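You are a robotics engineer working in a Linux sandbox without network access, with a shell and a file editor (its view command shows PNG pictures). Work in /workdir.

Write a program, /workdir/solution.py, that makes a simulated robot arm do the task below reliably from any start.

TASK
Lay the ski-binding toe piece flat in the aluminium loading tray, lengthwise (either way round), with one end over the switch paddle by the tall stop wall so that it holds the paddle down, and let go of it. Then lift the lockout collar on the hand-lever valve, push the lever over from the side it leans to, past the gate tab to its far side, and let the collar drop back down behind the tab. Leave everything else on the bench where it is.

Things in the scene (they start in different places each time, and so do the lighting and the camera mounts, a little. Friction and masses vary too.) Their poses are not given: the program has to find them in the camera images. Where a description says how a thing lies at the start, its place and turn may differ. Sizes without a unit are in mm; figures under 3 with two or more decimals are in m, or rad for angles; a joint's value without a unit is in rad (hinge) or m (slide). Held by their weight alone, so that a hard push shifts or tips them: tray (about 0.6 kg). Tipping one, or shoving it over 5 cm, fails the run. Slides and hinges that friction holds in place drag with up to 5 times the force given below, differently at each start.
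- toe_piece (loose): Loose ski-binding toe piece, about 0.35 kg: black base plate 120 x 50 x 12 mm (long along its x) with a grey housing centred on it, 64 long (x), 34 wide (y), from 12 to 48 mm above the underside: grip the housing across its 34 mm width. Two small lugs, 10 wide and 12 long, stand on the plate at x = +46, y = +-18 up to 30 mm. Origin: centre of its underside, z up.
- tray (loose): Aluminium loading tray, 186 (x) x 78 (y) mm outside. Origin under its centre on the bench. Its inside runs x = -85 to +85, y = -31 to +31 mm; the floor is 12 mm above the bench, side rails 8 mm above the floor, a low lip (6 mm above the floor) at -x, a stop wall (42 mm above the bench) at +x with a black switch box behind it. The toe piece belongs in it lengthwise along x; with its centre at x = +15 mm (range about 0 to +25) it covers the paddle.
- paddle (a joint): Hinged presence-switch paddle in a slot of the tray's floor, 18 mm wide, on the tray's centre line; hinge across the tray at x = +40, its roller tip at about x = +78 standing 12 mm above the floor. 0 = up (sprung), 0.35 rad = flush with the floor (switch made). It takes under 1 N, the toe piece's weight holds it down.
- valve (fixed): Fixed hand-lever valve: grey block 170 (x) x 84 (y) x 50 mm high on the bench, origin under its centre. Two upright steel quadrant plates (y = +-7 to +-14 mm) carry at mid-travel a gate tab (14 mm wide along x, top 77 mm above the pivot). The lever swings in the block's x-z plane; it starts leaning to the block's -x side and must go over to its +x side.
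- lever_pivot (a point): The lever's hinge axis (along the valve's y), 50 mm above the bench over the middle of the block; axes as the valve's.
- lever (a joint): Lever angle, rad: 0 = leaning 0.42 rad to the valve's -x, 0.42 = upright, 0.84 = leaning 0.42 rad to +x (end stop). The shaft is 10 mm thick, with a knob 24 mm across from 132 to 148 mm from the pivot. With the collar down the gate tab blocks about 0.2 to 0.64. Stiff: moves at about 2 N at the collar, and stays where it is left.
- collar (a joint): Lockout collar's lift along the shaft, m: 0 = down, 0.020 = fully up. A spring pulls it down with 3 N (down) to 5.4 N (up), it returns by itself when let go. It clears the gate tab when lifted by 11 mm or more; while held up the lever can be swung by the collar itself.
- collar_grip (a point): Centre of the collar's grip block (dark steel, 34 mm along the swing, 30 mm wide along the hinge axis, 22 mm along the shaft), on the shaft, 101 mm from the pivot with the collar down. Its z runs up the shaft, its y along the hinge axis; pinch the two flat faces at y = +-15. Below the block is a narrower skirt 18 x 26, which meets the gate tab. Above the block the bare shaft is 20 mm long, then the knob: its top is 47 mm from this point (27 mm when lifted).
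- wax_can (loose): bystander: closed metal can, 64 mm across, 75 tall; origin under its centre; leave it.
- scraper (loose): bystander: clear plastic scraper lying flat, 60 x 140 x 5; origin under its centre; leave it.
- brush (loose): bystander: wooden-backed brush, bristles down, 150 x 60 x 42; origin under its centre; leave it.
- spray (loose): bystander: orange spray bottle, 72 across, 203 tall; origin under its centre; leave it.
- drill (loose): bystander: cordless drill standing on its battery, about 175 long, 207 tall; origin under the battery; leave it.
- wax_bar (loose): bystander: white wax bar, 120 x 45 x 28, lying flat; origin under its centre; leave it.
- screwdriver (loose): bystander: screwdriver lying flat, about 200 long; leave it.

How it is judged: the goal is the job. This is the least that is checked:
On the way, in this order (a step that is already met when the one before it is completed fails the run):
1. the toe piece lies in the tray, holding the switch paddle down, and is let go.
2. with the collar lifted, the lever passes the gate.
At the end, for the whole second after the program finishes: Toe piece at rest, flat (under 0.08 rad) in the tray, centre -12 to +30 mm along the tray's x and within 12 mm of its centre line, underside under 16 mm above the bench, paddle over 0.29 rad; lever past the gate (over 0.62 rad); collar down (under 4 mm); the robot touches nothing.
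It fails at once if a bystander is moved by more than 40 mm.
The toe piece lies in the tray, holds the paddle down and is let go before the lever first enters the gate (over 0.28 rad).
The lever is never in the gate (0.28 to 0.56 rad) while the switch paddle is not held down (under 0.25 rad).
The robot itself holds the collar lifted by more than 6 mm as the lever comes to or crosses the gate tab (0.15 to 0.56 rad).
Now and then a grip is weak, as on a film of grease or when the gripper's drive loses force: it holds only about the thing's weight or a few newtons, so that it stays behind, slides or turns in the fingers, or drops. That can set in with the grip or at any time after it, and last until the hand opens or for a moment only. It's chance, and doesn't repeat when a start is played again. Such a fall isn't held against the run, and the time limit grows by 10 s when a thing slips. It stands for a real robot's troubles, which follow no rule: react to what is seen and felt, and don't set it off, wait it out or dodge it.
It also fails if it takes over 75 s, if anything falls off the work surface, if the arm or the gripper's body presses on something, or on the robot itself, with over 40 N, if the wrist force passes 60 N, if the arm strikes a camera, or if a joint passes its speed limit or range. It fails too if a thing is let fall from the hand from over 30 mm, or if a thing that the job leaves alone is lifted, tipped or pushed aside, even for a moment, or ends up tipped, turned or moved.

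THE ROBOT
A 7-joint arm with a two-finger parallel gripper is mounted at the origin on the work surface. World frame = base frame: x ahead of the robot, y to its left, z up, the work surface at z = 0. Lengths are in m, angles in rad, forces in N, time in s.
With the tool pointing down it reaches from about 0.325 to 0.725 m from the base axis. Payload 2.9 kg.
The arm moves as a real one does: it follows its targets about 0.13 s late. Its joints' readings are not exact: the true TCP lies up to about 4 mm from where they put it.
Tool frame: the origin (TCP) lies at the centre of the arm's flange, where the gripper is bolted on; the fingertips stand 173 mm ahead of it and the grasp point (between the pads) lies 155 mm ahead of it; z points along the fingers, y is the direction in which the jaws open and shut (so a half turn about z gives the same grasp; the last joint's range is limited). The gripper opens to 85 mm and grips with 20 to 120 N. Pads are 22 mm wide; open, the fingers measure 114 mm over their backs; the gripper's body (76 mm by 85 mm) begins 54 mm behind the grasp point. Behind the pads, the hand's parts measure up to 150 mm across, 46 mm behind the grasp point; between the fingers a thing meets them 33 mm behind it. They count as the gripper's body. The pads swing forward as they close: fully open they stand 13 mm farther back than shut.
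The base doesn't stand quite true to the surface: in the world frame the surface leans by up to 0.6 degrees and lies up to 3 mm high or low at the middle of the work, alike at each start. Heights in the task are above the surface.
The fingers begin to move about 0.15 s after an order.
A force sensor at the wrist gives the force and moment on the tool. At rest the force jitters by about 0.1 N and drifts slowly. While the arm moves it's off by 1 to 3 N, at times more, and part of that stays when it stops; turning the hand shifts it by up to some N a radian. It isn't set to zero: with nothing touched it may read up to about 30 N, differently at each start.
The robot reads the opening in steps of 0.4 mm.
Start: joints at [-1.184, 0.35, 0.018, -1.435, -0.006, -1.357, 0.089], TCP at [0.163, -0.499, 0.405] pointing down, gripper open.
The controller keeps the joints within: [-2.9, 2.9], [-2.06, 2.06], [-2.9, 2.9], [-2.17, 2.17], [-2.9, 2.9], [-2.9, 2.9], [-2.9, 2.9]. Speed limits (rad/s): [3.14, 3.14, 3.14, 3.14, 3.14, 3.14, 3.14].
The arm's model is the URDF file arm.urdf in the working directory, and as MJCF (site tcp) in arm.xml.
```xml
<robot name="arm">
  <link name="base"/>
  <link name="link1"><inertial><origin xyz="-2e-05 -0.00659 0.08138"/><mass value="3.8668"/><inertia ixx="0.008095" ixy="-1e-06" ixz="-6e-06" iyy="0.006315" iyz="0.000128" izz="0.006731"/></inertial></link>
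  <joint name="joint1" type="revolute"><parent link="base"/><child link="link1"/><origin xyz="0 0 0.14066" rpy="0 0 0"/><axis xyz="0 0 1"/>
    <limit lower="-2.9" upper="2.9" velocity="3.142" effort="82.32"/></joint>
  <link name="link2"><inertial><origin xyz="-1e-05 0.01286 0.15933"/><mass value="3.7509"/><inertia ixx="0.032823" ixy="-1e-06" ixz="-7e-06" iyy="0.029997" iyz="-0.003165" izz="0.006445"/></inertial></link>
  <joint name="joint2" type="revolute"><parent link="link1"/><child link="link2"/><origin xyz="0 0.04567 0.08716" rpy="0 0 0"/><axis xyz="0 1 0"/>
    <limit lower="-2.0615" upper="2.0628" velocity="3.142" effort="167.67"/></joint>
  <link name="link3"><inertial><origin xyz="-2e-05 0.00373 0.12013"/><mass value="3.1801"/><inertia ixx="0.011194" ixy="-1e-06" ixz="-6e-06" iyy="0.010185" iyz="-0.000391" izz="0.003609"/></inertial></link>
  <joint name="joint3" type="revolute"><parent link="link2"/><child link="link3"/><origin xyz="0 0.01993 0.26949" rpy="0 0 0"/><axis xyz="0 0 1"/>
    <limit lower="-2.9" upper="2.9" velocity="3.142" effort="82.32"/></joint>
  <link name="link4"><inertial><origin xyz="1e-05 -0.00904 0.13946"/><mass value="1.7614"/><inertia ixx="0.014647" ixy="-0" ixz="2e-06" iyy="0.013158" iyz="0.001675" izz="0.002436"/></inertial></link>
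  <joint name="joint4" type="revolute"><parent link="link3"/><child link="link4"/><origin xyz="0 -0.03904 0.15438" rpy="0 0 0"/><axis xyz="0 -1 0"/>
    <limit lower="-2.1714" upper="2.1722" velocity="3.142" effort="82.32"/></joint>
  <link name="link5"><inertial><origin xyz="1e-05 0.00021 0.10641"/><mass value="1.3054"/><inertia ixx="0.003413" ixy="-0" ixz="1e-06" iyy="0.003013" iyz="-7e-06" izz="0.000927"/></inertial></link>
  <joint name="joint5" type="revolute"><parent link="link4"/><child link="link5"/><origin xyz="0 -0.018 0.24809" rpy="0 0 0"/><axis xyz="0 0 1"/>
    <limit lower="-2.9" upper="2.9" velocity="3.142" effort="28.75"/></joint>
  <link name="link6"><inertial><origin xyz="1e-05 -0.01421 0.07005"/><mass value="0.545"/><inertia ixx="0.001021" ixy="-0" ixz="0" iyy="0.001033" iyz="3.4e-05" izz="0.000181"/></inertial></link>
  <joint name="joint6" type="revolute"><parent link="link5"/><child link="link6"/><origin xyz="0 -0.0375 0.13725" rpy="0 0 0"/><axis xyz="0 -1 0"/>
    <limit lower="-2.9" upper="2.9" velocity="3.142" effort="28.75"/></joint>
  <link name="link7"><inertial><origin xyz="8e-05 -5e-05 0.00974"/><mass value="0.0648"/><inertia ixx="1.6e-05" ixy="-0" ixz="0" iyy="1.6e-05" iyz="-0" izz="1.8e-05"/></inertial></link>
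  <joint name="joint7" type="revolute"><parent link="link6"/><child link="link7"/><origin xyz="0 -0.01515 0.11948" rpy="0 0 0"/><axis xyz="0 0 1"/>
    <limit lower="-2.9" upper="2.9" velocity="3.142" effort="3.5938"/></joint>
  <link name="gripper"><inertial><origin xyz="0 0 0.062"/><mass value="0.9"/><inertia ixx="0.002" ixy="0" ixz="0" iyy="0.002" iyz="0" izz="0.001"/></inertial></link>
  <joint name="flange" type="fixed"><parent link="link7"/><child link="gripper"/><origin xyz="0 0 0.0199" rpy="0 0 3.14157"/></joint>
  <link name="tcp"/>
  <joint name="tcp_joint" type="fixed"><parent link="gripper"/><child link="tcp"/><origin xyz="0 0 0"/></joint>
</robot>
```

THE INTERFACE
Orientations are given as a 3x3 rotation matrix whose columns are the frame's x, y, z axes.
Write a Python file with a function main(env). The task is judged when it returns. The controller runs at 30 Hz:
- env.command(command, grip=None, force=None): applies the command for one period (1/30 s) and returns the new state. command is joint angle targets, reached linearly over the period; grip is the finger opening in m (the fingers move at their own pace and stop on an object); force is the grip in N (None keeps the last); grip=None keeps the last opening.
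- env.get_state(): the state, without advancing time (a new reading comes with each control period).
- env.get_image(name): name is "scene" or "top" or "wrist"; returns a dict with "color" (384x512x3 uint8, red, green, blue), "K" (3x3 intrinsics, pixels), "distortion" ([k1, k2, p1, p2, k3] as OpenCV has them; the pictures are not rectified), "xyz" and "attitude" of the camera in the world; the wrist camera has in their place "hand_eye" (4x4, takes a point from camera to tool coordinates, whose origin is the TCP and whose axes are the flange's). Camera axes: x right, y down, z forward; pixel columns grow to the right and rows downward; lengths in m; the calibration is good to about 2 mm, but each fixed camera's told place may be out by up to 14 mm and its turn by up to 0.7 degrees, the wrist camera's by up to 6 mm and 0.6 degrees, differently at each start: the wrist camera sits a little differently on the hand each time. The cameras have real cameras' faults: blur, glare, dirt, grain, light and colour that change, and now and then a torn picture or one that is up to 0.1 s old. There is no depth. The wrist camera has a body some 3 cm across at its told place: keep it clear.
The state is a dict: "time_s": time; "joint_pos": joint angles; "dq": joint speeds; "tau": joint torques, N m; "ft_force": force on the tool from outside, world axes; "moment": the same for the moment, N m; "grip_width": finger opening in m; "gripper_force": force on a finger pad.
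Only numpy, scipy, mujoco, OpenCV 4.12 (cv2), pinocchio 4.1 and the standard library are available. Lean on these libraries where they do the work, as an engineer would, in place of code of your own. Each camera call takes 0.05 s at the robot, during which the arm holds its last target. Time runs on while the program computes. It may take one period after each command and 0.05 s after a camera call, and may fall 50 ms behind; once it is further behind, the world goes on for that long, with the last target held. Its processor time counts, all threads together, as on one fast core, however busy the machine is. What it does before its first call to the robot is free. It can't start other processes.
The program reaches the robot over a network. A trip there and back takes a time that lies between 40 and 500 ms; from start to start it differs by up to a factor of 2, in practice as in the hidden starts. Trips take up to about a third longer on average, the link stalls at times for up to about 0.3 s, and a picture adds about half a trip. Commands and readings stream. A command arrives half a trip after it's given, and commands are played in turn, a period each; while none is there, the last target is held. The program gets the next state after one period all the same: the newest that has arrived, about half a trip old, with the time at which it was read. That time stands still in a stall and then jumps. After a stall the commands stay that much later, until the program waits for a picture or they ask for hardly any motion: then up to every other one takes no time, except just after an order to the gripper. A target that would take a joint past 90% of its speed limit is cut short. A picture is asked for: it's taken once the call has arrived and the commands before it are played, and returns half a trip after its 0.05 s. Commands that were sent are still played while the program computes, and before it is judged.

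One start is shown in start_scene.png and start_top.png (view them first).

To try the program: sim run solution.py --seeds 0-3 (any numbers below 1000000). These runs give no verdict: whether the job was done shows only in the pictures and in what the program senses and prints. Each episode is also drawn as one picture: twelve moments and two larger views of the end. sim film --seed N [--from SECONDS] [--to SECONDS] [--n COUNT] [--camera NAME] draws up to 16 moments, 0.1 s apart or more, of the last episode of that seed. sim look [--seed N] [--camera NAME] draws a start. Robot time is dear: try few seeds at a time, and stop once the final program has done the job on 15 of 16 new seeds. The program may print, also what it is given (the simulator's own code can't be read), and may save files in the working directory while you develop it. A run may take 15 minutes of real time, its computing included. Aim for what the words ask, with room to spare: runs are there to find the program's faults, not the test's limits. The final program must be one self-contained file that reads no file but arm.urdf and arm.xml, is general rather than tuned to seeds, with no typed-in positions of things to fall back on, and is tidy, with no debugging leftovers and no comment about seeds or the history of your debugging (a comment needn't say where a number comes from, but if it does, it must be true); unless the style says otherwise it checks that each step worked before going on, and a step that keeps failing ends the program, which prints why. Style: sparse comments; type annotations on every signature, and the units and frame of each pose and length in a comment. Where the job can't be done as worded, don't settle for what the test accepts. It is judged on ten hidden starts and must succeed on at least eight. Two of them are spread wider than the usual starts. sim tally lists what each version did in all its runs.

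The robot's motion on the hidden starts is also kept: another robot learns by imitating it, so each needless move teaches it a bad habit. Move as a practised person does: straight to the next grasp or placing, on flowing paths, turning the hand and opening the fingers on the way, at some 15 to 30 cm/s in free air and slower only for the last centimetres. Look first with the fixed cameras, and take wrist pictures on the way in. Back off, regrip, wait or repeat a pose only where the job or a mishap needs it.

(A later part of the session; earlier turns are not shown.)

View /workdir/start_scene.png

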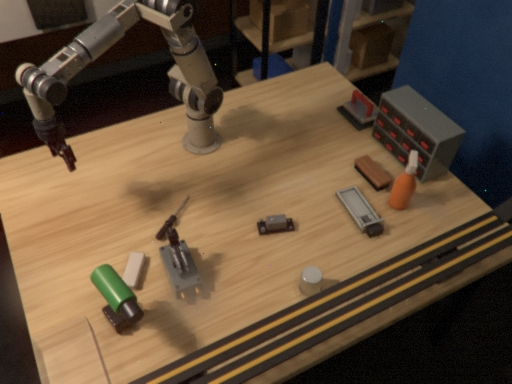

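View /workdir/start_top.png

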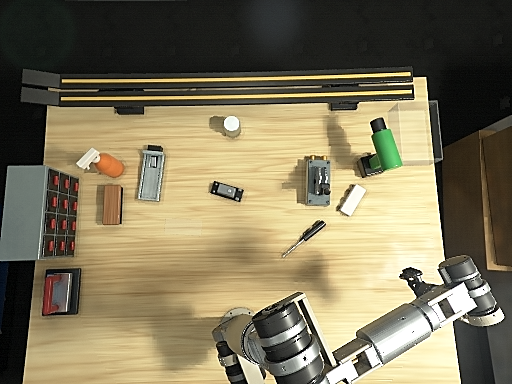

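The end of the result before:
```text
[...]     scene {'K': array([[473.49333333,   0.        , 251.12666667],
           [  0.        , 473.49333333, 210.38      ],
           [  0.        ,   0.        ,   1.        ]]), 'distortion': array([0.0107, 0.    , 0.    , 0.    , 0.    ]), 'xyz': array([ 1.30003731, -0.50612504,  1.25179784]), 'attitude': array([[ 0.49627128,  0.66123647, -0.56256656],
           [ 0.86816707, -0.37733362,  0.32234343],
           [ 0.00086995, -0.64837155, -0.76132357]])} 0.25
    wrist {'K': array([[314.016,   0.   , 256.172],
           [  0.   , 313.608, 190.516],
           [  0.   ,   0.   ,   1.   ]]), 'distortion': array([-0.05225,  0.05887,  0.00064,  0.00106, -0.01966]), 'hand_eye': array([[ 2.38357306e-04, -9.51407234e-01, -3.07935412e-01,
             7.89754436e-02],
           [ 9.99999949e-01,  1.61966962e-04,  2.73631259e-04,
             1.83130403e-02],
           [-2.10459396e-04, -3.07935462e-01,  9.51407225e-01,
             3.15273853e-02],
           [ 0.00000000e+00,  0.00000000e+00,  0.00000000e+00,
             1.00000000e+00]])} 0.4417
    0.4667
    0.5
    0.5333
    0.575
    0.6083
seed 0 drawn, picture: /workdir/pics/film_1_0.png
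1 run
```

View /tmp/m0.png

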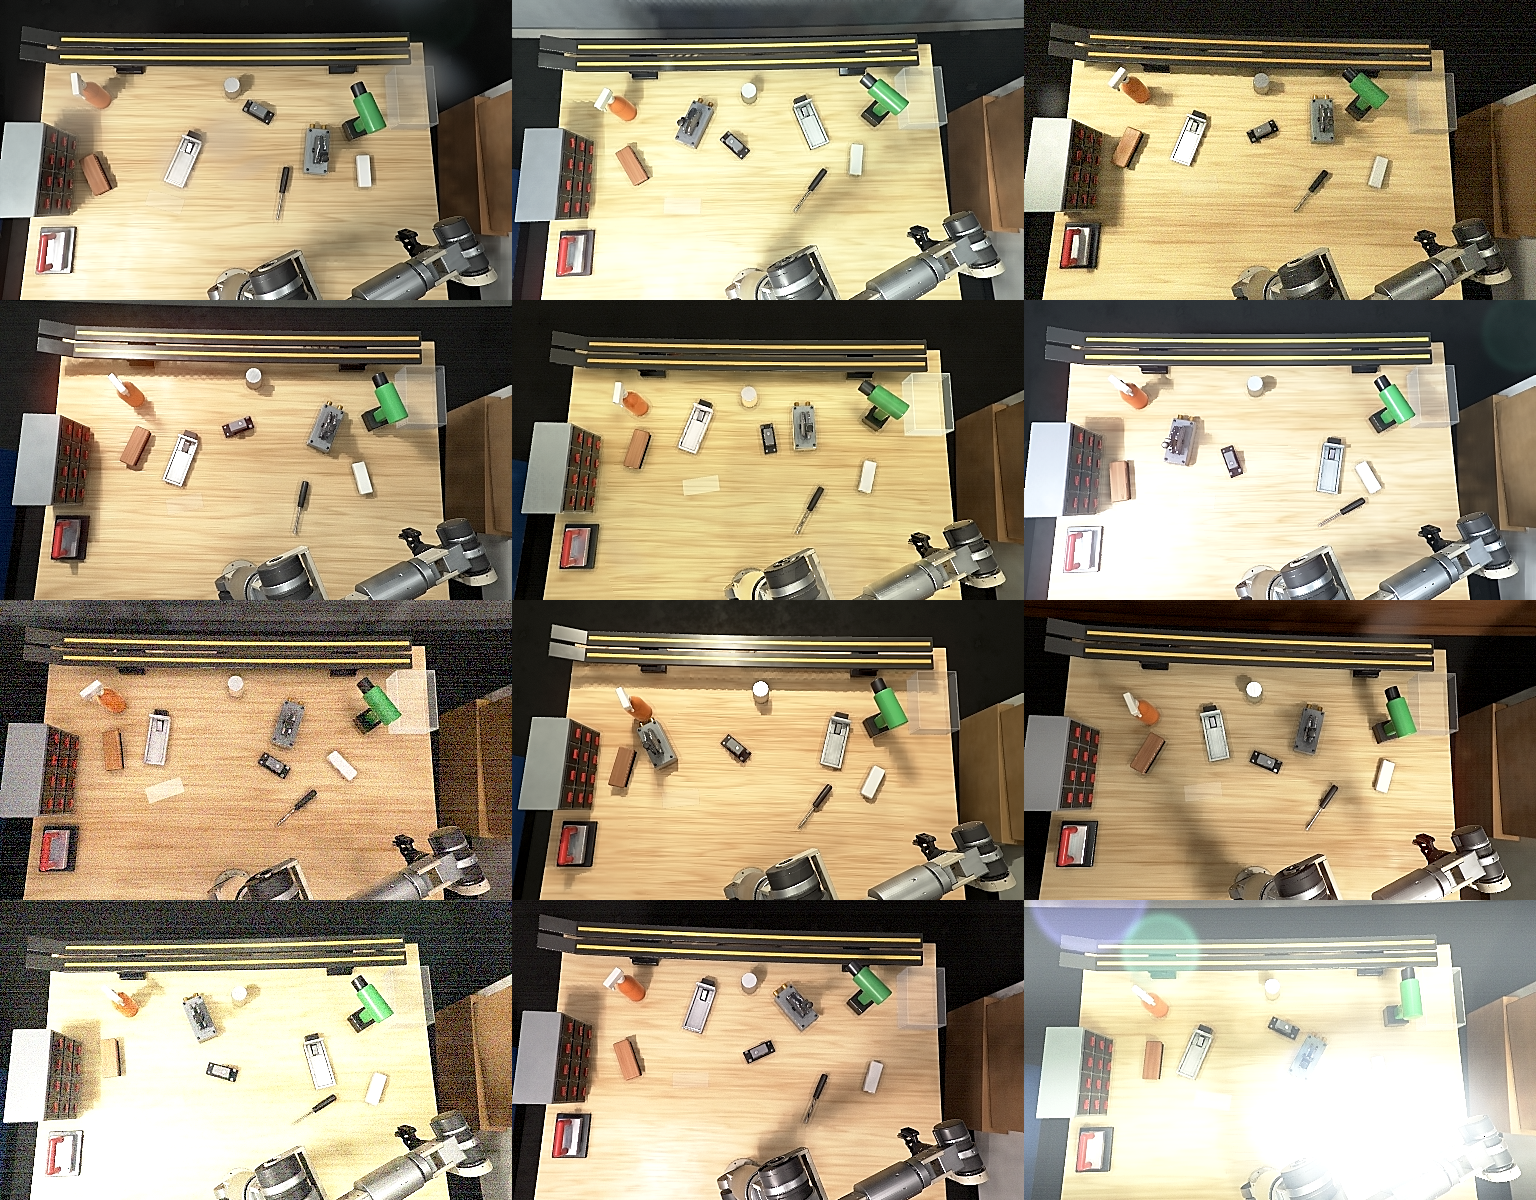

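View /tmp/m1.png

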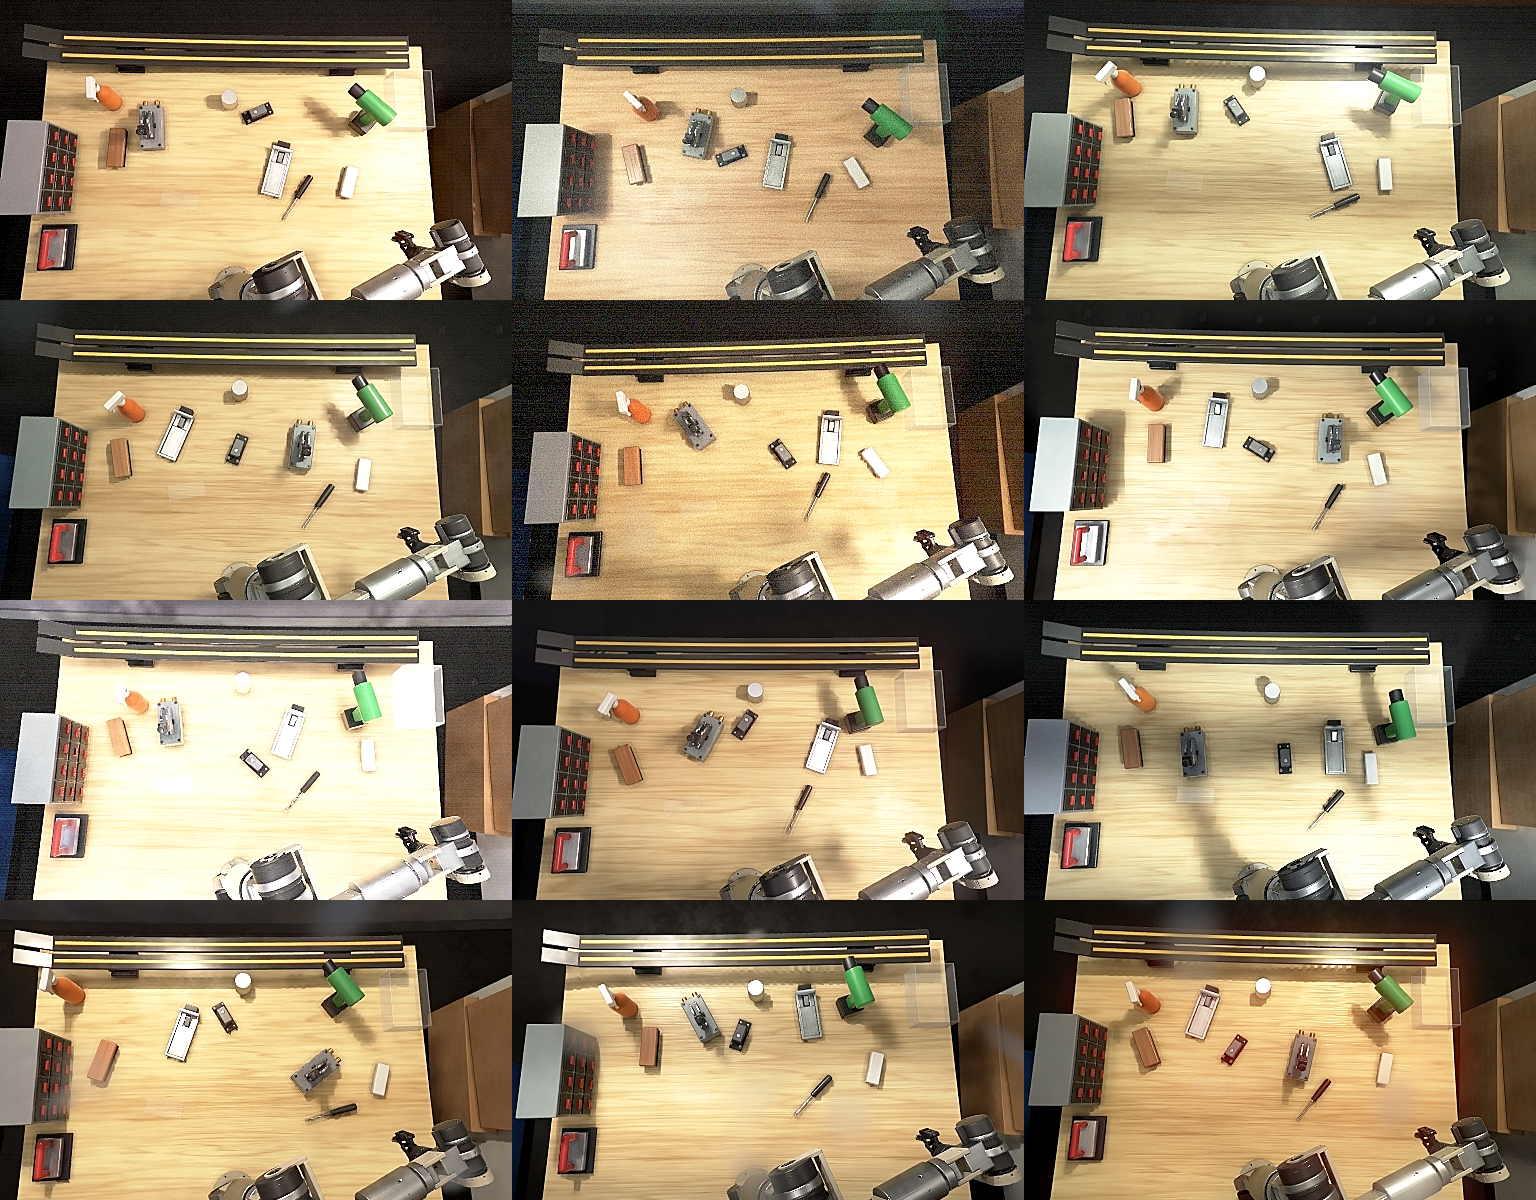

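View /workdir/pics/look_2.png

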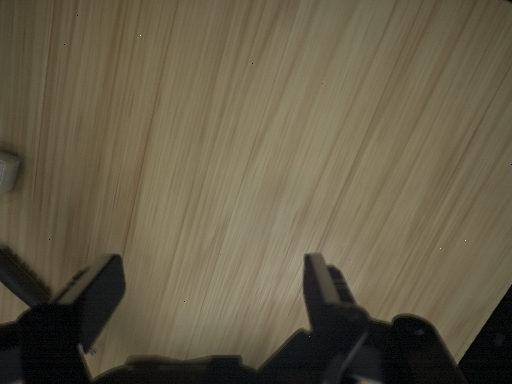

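```bash
cd /workdir; cat > dev/survey.py <<'E'
import numpy as np, pickle, mujoco, cv2
from scipy.spatial.transform import Rotation as Rot
m=mujoco.MjModel.from_xml_path('arm.xml'); d=mujoco.MjData(m)
def fk(q):
    d.qpos[:]=q; mujoco.mj_kinematics(m,d); mujoco.mj_comPos(m,d)
    return d.site_xpos[0].copy(), d.site_xmat[0].reshape(3,3).copy()
def ik(q,p,R):
    q=q.copy()
    for i in range(20):
        a,B=fk(q); e=np.r_[p-a,Rot.from_matrix(R@B.T).as_rotvec()]
        J=np.zeros((6,7)); mujoco.mj_jacSite(m,d,J[:3],J[3:],0)
        J[:,2]=0
        q+=J.T@np.linalg.solve(J@J.T+1e-5*np.eye(6),e)
    return q
def down(y): return np.array([[np.cos(y),np.sin(y),0],[np.sin(y),-np.cos(y),0],[0,0,-1]])
def back(im,uv,z):
    r=im['attitude']@np.r_[cv2.undistortPoints(np.array([[uv]],float),im['K'],im['distortion'])[0,0],1]
    return im['xyz']+r*(z-im['xyz'][2])/r[2]
def main(env):
    s=env.get_state(); q=np.array(s['joint_pos']); p,R=fk(q); yaw=np.arctan2(R[1,0],R[0,0]); print(p,R,yaw)
    out=[];log=[]
    top=env.get_image('top'); out.append((top,env.get_state()))
    out.append((env.get_image('scene'),env.get_state()))
    out.append((env.get_image('wrist'),env.get_state()))
    tray=back(top,(183,198),.015);toe=back(top,(258,152),.03);val=back(top,(318,192),.05);print(tray,toe,val)
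    y0=0 if abs(yaw+1.2)<1.5 else np.pi
    if y0 and yaw<0: y0=-np.pi
    W=[(val,0,0,.41,y0,.085),(val,0,0,.40,y0-1.4,.055),(val,-.02,.1,.39,y0-1.4,.055),(toe,0,0,.39,y0-.5,.034),(toe,0,0,.27,y0+.9,.085),(tray,0,0,.33,y0-.3,.065),(tray,0,0,.25,y0-.3,.085),(tray,0,0,.26,y0+1.2,.085)]
    for o,dx,dy,z,y,g in W:
        p1=np.array([o[0]+dx,o[1]+dy,z]); n=int(30*max(np.linalg.norm(p1-p)/.2,abs(y-yaw)/1.,.6))
        for i in range(1,n+13):
            t=min(i/n,1); t=t*t*(3-2*t)
            q=ik(q,p+(p1-p)*t,down(yaw+(y-yaw)*t)); s=env.command(q,grip=g); log.append((q,s))
        p,yaw=p1,y
        out.append((env.get_image('wrist'),env.get_state())); print(np.round(q,2),np.round((fk(s['joint_pos'])[0]-p)*1000,1),s['time_s'],s['ft_force'].round(1),s['grip_width'])
    pickle.dump((out,log),open('dev/survey.pkl','wb'))
E
sim run dev/survey.py --seeds 0; python -c "
import pickle,cv2,numpy as np
o,l=pickle.load(open('dev/survey.pkl','rb'))
im=[cv2.resize(x[0]['color'][...,::-1],None,fx=2,fy=2,interpolation=cv2.INTER_CUBIC) for x in o[3:]]
for k in range(2): cv2.imwrite(f'/tmp/m{k}.png',np.vstack([np.hstack(im[4*k+i*2:4*k+i*2+2]) for i in range(2)]))"
```

View /tmp/m0.png

View /tmp/m1.png

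```text
seed 0: ran (16.41 s)
  peaks (forces smoothed over 0.04 s; joint_speed as a share of its limit): {'wrist_N': 2.66, 'joint_speed': 0.5}
  printed:
    [ 0.16235687 -0.49816073  0.40193116] [[ 3.09218711e-01 -9.50990609e-01 -8.06963980e-04]
     [-9.50972428e-01 -3.09217873e-01  5.97891478e-03]
     [-5.93541949e-03 -1.08139182e-03 -9.99981801e-01]] -1.2564192291735512
    [0.48956406 0.20170215 0.015     ] [ 0.6638521 -0.0875319  0.03     ] [ 0.50086824 -0.30779197  0.05      ]
    [-0.49  0.5   0.02 -1.2  -0.01 -1.44 -0.47] [-0.1  0.1  0.1] 2.775 [  7.4  17.3 -30.8] 0.08514
    [-0.49  0.5   0.02 -1.22 -0.01 -1.42  0.93] [ 0.  -0.7  1. ] 4.7167 [  9.4  18.1 -30.3] 0.055043999999999996
    [-0.34  0.35  0.02 -1.47 -0.01 -1.32  1.08] [ 0.8  1.1 -0.9] 5.8667 [  9.6  18.  -30.4] 0.055043999999999996
    [-0.08  0.73  0.02 -0.88 -0.01 -1.53  0.44] [-0.5  0.   0.8] 7.475 [  8.   18.  -30.6] 0.034055999999999996
    [-0.08  0.79  0.02 -1.1  -0.02 -1.26 -0.96] [ 0.4 -1.6  1.6] 9.4167 [  7.3  15.7 -30.3] 0.08514
    [ 0.46  0.41  0.02 -1.55 -0.01 -1.18  0.78] [-0.4  2.5 -1.2] 11.7333 [  8.   17.7 -30.4] 0.064944
    [ 0.46  0.5   0.02 -1.65 -0.01 -0.99  0.78] [ 0.7 -2.2  0.9] 12.8917 [  7.6  17.7 -30.3] 0.08514
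    [ 0.46  0.49  0.02 -1.64 -0.01 -1.02 -0.72] [-0.6 -0.1 -2.5] 14.925 [  7.7  15.  -30.6] 0.08514
seed 0 drawn, picture: /workdir/pics/film_2_0.png
1 run
```

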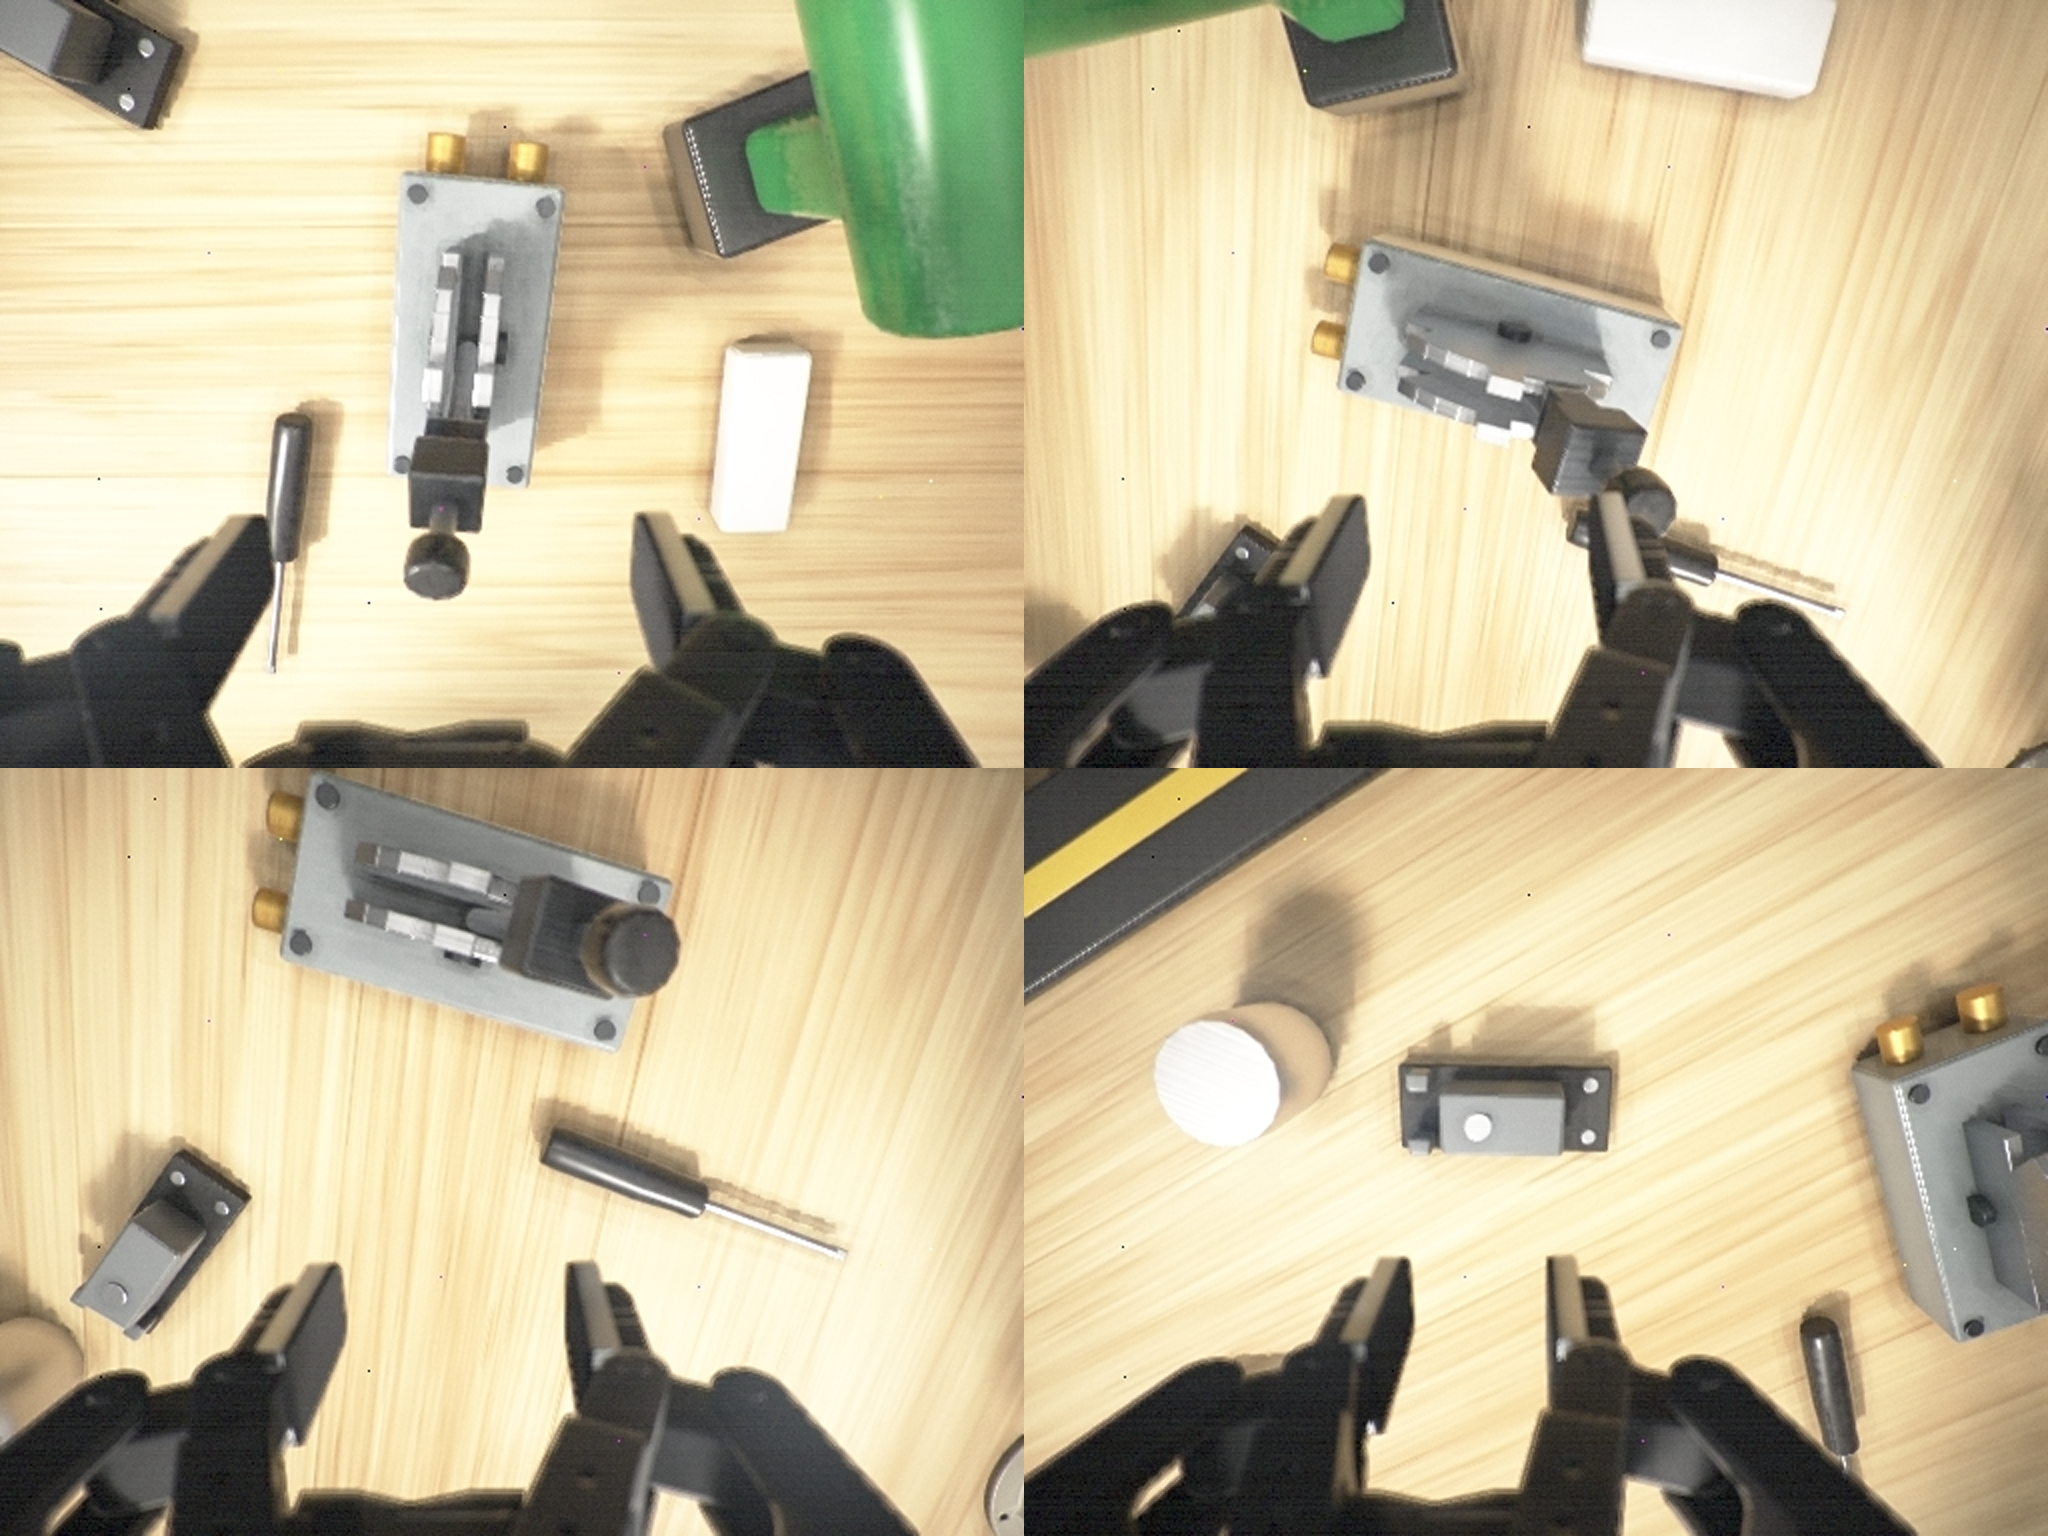

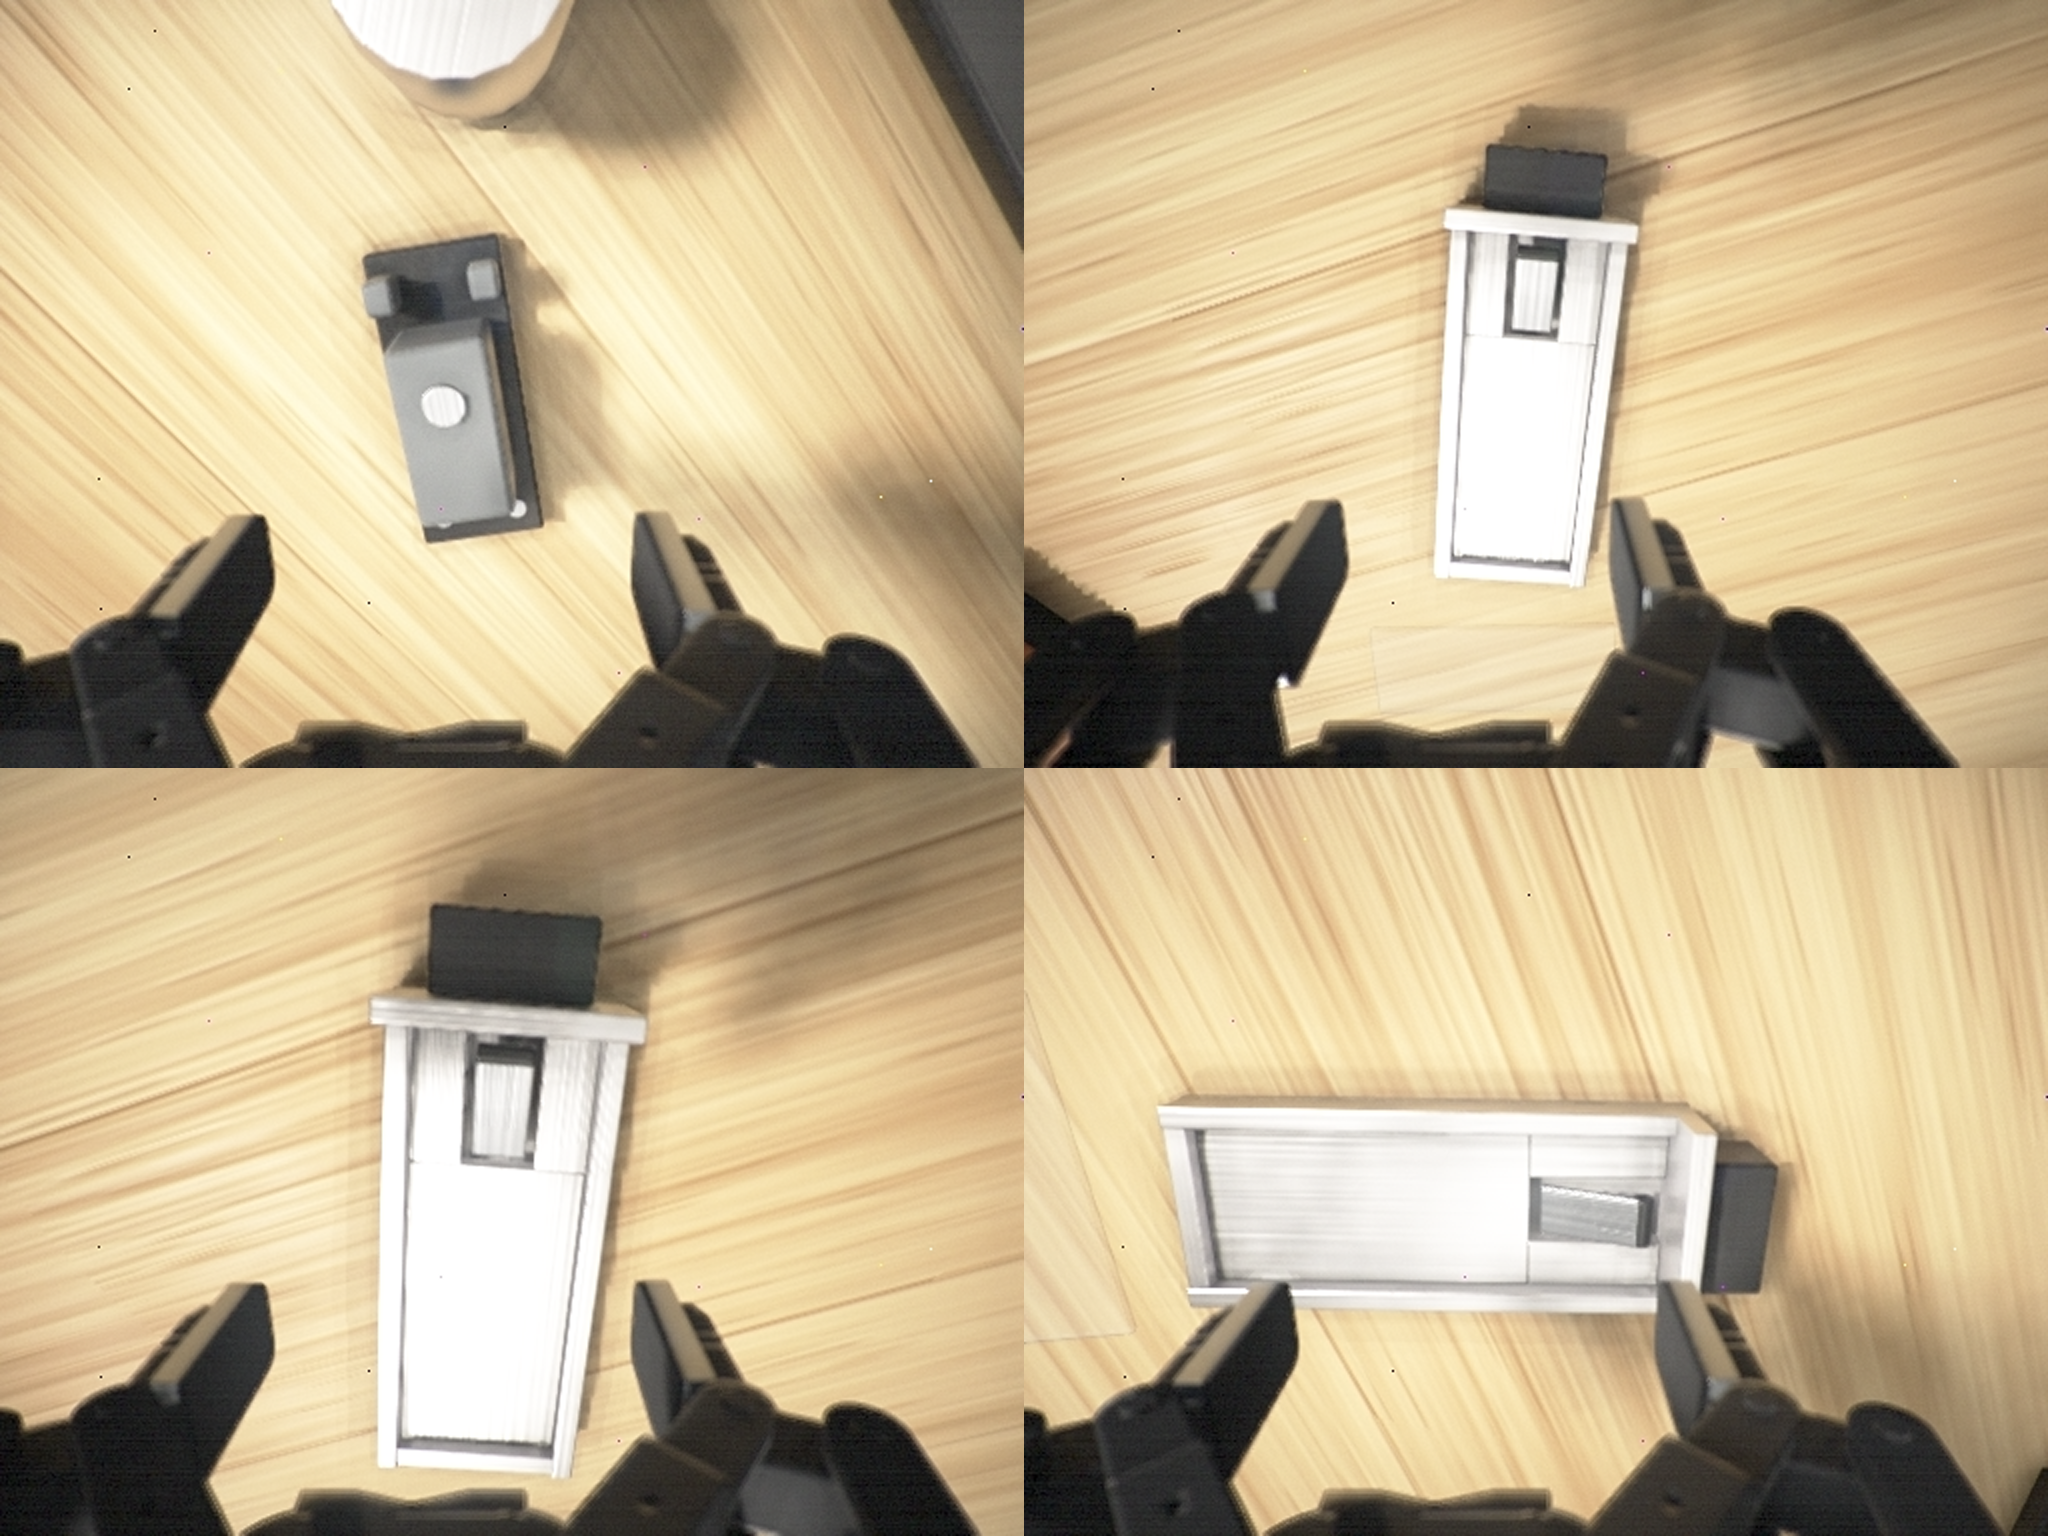

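```bash
cd /workdir; cat > dev/an1.py <<'E'
import pickle,numpy as np,sys
sys.path.insert(0,'dev')
from survey import fk
np.set_printoptions(precision=1,suppress=True,linewidth=200)
o,l=pickle.load(open('dev/survey.pkl','rb'))
for i,(q,s) in enumerate(l):
    if 270<i<372 and i%2==0 or 28<i<66 and i%2==0: print(i,round(s['time_s'],3),(fk(q)[0]*1000),(fk(s['joint_pos'])[0]-fk(q)[0])*1000,(s['joint_pos']-q)*1000,s['ft_force'],round(s['grip_width']*1000,1))
print(o[2][0]['hand_eye'],o[0][0]['xyz'])
E
python dev/an1.py
```

```text
30 1.475 [ 349.1 -393.1  406.4] [-56.6 -30.   -1.7] [-119.6  -26.1   -0.   -40.5   -0.2   15.5   85.5] [  8.3  18.4 -30.9] 85.1
32 1.533 [ 366.4 -383.4  406.8] [-59.3 -30.8  -0.5] [-122.8  -34.8   -0.   -49.6   -0.1   17.3   90.6] [  7.3  18.8 -30.5] 85.1
34 1.608 [ 383.4 -373.9  407.2] [-57.  -29.3  -0.1] [-115.2  -40.2   -0.   -56.3    0.2   19.2   88.3] [  8.   19.2 -29.8] 85.1
36 1.675 [ 399.9 -364.6  407.6] [-56.1 -28.8   0.1] [-111.1  -45.2   -0.   -63.2    0.5   21.4   88.6] [  7.8  17.5 -30.5] 85.1
38 1.742 [ 415.7 -355.7  408. ] [-54.7 -28.    0.2] [-105.8  -49.2   -0.   -69.1    0.7   23.4   88. ] [  8.2  18.2 -30.3] 85.1
40 1.808 [ 430.7 -347.3  408.3] [-52.8 -26.9   0.3] [-99.5 -52.2   0.  -73.8   1.1  25.1  86.4] [  7.5  18.4 -31.1] 85.1
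42 1.867 [ 444.7 -339.4  408.7] [-52.3 -26.6   0.3] [-96.4 -55.7   0.  -79.4   1.4  27.2  87.2] [  8.3  17.7 -30.4] 85.1
44 1.942 [ 457.5 -332.2  409. ] [-47.1 -23.6   0.4] [-84.2 -54.8   0.1 -78.4   1.6  27.1  79.6] [  8.8  17.7 -30.7] 85.1
46 2.008 [ 469.  -325.7  409.2] [-43.3 -21.3   0.5] [-75.1 -54.1   0.1 -77.9   1.9  27.3  74.2] [  8.1  17.2 -30.3] 85.1
48 2.075 [ 478.9 -320.1  409.5] [-38.8 -18.4   0.6] [-64.7 -52.1   0.1 -75.3   2.1  26.6  67.5] [  7.6  17.5 -30.6] 85.1
50 2.142 [ 487.3 -315.4  409.7] [-33.5 -14.8   0.7] [-52.9 -48.6   0.1 -70.5   1.6  25.2  59.3] [  6.9  18.1 -30.3] 85.1
52 2.208 [ 493.8 -311.8  409.8] [-27.2 -10.2   0.9] [-39.6 -43.7   0.1 -63.2   1.4  22.9  49.7] [  6.3  17.3 -30.3] 85.1
54 2.275 [ 498.2 -309.3  409.9] [-20.9  -6.1   1. ] [-28.1 -37.2   1.1 -53.4   1.6  19.6  39.1] [  8.4  18.6 -30.2] 85.1
56 2.342 [ 500.6 -308.   410. ] [-14.9  -3.5   1.1] [-18.6 -28.3   0.9 -39.9   1.5  14.6  28. ] [  7.9  17.9 -30.5] 85.1
58 2.408 [ 500.9 -307.8  410. ] [-8.4 -0.8  0.9] [ -8.9 -18.1   1.  -25.    0.8   9.3  15.9] [  8.1  17.7 -30.7] 85.1
60 2.475 [ 500.9 -307.8  410. ] [-3.7  0.8  0.7] [ -2.6 -10.    0.9 -13.4   0.3   5.6   7. ] [  7.4  17.6 -30.6] 85.1
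62 2.542 [ 500.9 -307.8  410. ] [-1.   1.3  0.4] [ 0.4 -5.   1.  -6.5  0.2  3.9  2. ] [  7.3  17.4 -30.4] 85.1
64 2.608 [ 500.9 -307.8  410. ] [-0.2  1.1  0.2] [ 0.9 -2.6  0.9 -3.3 -0.   2.2 -0.1] [  7.5  17.2 -30.6] 85.1
272 10.342 [599.5  19.2 292.1] [ 27.  -43.8 -14.4] [ -72.9   77.3   -0.4   91.7   -2.9  -22.3 -250.6] [  7.1  15.4 -31.1] 64.9
274 10.408 [589.5  35.9 295.6] [ 28.3 -45.7 -14.5] [ -78.3   77.1   -0.4   89.1   -3.4  -19.7 -263.6] [  6.3  16.5 -30. ] 64.9
276 10.467 [579.3  52.8 299.1] [ 30.4 -49.  -15. ] [ -86.4   78.6   -0.4   88.6   -3.8  -17.5 -284.9] [  7.9  16.7 -30.5] 64.9
278 10.542 [569.   69.8 302.6] [ 29.8 -47.7 -14.5] [ -86.7   73.    -0.4   78.9   -4.2  -13.1 -278.9] [  8.4  15.8 -29.9] 64.9
280 10.6 [558.9  86.7 306.1] [ 31.2 -49.9 -14.8] [ -93.2   72.4   -0.4   75.6   -4.6  -10.2 -293.6] [  7.7  15.9 -30.3] 64.9
282 10.675 [549.  103.1 309.6] [ 29.8 -47.4 -14. ] [ -90.9   65.2   -0.4   64.4   -5.    -6.1 -278.9] [  7.6  16.1 -29.1] 64.9
284 10.742 [539.4 119.  312.9] [ 29.2 -46.4 -13.7] [ -91.1   60.4   -0.4   56.4   -5.4   -2.8 -273. ] [  7.8  15.9 -29.9] 64.9
286 10.8 [530.3 134.2 316. ] [ 29.5 -46.8 -13.6] [ -93.8   57.4   -0.4   50.9   -5.7    0.  -277.5] [  6.2  15.6 -30.1] 64.9
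288 10.875 [521.8 148.3 318.9] [ 27.  -42.3 -12.6] [ -86.6   49.4   -0.4   40.3   -6.     2.7 -253.4] [  6.9  16.4 -30.5] 64.9
290 10.933 [514.  161.2 321.6] [ 26.4 -41.  -12.3] [ -85.2   45.7   -0.4   34.6   -6.2    4.8 -249.7] [  7.6  16.2 -30.8] 64.9
292 11.008 [507.  172.7 324. ] [ 22.9 -34.4 -11.1] [ -72.7   38.1   -0.4   25.9   -6.4    7.1 -218.1] [  7.4  16.9 -30.3] 64.9
294 11.067 [501.1 182.6 326. ] [ 21.2 -30.3 -10.6] [ -65.2   34.1   -0.4   20.9   -6.6    9.4 -204.8] [  8.   17.3 -31. ] 64.9
296 11.142 [496.2 190.6 327.7] [ 17.3 -22.8  -9.2] [ -51.1   27.4    0.7   14.5   -6.6   11.5 -166.7] [  6.3  18.  -30.1] 64.9
298 11.208 [492.6 196.6 329. ] [ 14.1 -18.1  -8.1] [ -40.9   22.5    0.6   10.1   -6.7   11.1 -134.8] [  7.   18.5 -30.9] 64.9
300 11.275 [490.3 200.4 329.7] [ 10.5 -12.3  -6.9] [-28.4  17.9   0.7   6.6  -6.8  10.1 -99.1] [  6.8  18.  -29.9] 64.9
302 11.342 [489.6 201.7 330. ] [ 6.6 -6.1 -5.5] [-14.8  13.5   0.7   3.8  -6.8   8.6 -59.4] [  7.1  18.1 -30.6] 64.9
304 11.4 [489.6 201.7 330. ] [ 3.6 -1.1 -4.5] [ -3.8  10.4   0.7   2.   -6.8   7.2 -28.1] [  7.4  17.8 -30.6] 64.9
306 11.475 [489.6 201.7 330. ] [ 1.1  2.7 -3.6] [ 4.5  7.9  0.7  0.8 -6.   6.  -4.9] [  7.6  18.3 -31.3] 64.9
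308 11.542 [489.6 201.7 330. ] [ 0.1  3.5 -3.1] [ 6.5  6.2  0.6  0.2 -4.4  4.2  2. ] [  7.6  17.8 -30.7] 64.9
310 11.608 [489.6 201.7 330. ] [-0.2  3.2 -2.3] [ 5.9  4.7  0.5  0.  -3.5  3.   4. ] [  7.5  17.6 -30.3] 64.9
312 11.675 [489.6 201.7 330. ] [-0.3  2.8 -1.7] [ 5.3  3.4  0.5  0.  -2.6  2.2  4.1] [  7.6  17.4 -30.3] 64.9
314 11.733 [489.6 201.7 330. ] [-0.4  2.5 -1.2] [ 4.7  2.4  0.5  0.  -2.   1.7  4.1] [  8.   17.7 -30.4] 64.9
316 11.958 [489.6 201.7 327.3] [-0.1  0.8  2.5] [ 1.3 -1.9  0.5  4.  -0.7 -5.9  2. ] [  8.1  17.7 -30.6] 64.9
318 12.025 [489.6 201.7 319.9] [-0.   0.5  9.9] [  0.5  -8.9   0.5  14.7  -0.3 -23.3   1.3] [  7.8  17.6 -30.5] 64.9
320 12.092 [489.6 201.7 309.3] [-0.5 -0.1 19.7] [ -0.1 -19.3   0.5  26.9   0.1 -48.    0.7] [  7.9  17.8 -30. ] 64.9
322 12.15 [489.6 201.7 296.6] [-0.9 -0.6 30.1] [ -0.5 -32.1   0.4  37.6   0.5 -69.3   0.2] [  8.   17.5 -29.7] 72.1
324 12.225 [489.6 201.7 283.4] [-0.9 -0.5 35.8] [ -0.4 -40.2   0.5  42.2   1.  -79.5  -0.2] [  7.7  17.8 -29.4] 82.0
326 12.283 [489.6 201.7 270.7] [-0.8 -0.5 39.5] [ -0.5 -46.1   0.5  44.8   1.5 -88.2  -0.6] [  7.7  17.9 -30.1] 84.7
328 12.35 [489.6 201.7 260.1] [-0.8 -0.4 38.2] [ -0.5 -46.5   0.5  41.1   2.  -85.3  -1. ] [  8.1  18.2 -30.4] 85.1
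330 12.425 [489.6 201.7 252.7] [-0.8 -0.3 31.4] [ -0.6 -39.9   0.5  31.4   2.4 -69.9  -1.3] [  7.3  18.3 -30.5] 85.1
332 12.475 [489.6 201.7 250. ] [-0.9 -0.3 25.1] [ -0.6 -33.    0.5  23.7   2.5 -55.9  -1.4] [  7.2  18.2 -30.2] 85.1
334 12.558 [489.6 201.7 250. ] [-0.9 -0.4 12.6] [ -0.9 -18.    0.6  10.    2.5 -28.1  -1. ] [  7.5  18.5 -31. ] 85.1
336 12.617 [489.6 201.7 250. ] [-0.8 -0.6  6.8] [ -1.3 -10.6   0.6   4.2   2.5 -14.9  -0.7] [  7.4  18.  -30.7] 85.1
338 12.683 [489.6 201.7 250. ] [-0.4 -0.9  3.5] [-2.1 -6.   0.6  1.4  2.5 -7.  -0.4] [  7.5  17.6 -30.8] 85.1
340 12.75 [489.6 201.7 250. ] [ 0.  -1.2  2.1] [-3.1 -3.8  0.6  0.6  2.5 -3.5 -0.3] [  7.4  17.7 -30.2] 85.1
342 12.825 [489.6 201.7 250. ] [ 0.4 -1.7  1.3] [-4.3 -2.5  0.6  0.3  2.5 -1.8 -0.2] [  7.8  17.9 -30.4] 85.1
344 12.892 [489.6 201.7 250. ] [ 0.7 -2.2  0.9] [-5.3 -1.8  0.6  0.2  2.5 -1.1 -0.2] [  7.6  17.7 -30.3] 85.1
346 13.1 [489.6 201.7 250.1] [ 0.7 -1.7  0.2] [-4.3 -0.4  0.6  0.   1.4 -0.2  8.5] [  7.8  18.  -30.4] 85.1
348 13.175 [489.6 201.7 250.2] [ 0.4 -1.1 -0.1] [-2.9 -0.   0.6 -0.1  0.9  0.2 33.4] [  7.7  17.8 -30.2] 85.1
350 13.242 [489.6 201.7 250.5] [ 0.2 -0.6 -0.4] [-1.8  0.4  0.6 -0.4  0.7  0.9 68.8] [  7.6  17.7 -30.5] 85.1
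352 13.308 [489.6 201.7 250.8] [ 0.1 -0.2 -0.7] [ -1.    0.8   0.6  -0.7   0.5   1.7 105.7] [  7.7  17.5 -30.5] 85.1
354 13.367 [489.6 201.7 251.3] [ 0.   0.  -1.2] [ -0.6   1.4   0.6  -1.2   0.4   2.6 145.8] [  7.6  17.8 -30.5] 85.1
356 13.442 [489.6 201.7 251.8] [-0.1  0.1 -1.7] [ -0.3   2.    0.6  -1.7   0.4   3.8 174. ] [  7.2  18.1 -30.1] 85.1
358 13.508 [489.6 201.7 252.3] [-0.1  0.2 -2.2] [ -0.2   2.7   0.6  -2.2   0.4   5.  202.4] [  7.4  17.9 -30.4] 85.1
360 13.575 [489.6 201.7 252.9] [-0.1  0.2 -2.8] [ -0.1   3.5   0.6  -2.8   0.3   6.4 226.5] [  7.5  17.2 -30.7] 85.1
362 13.633 [489.6 201.7 253.5] [-0.1  0.3 -3.4] [ -0.1   4.3   0.6  -3.4   0.3   7.8 256. ] [  7.   17.3 -30.8] 85.1
364 13.708 [489.6 201.7 254.2] [-0.2  0.2 -4.1] [ -0.1   5.1   0.6  -4.1   0.3   8.5 261.4] [  7.   17.1 -30.5] 85.1
366 13.775 [489.6 201.7 254.8] [-0.4  0.1 -4.7] [ -0.1   5.9   0.6  -4.8   0.3   8.6 271.7] [  7.1  16.8 -29.7] 85.1
368 13.825 [489.6 201.7 255.5] [-0.5  0.1 -5.4] [ -0.    6.8   0.6  -5.5   0.2   9.  301.1] [  6.6  16.7 -30.5] 85.1
370 13.908 [489.6 201.7 256.2] [-0.7 -0.1 -6. ] [ -0.    7.6   0.6  -6.2   0.2   8.7 277.6] [  6.9  16.2 -30.2] 85.1
[[ 0.  -1.  -0.3  0.1]
 [ 1.   0.   0.   0. ]
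 [-0.  -0.3  1.   0. ]
 [ 0.   0.   0.   1. ]] [ 0.3 -0.   1.2]
```

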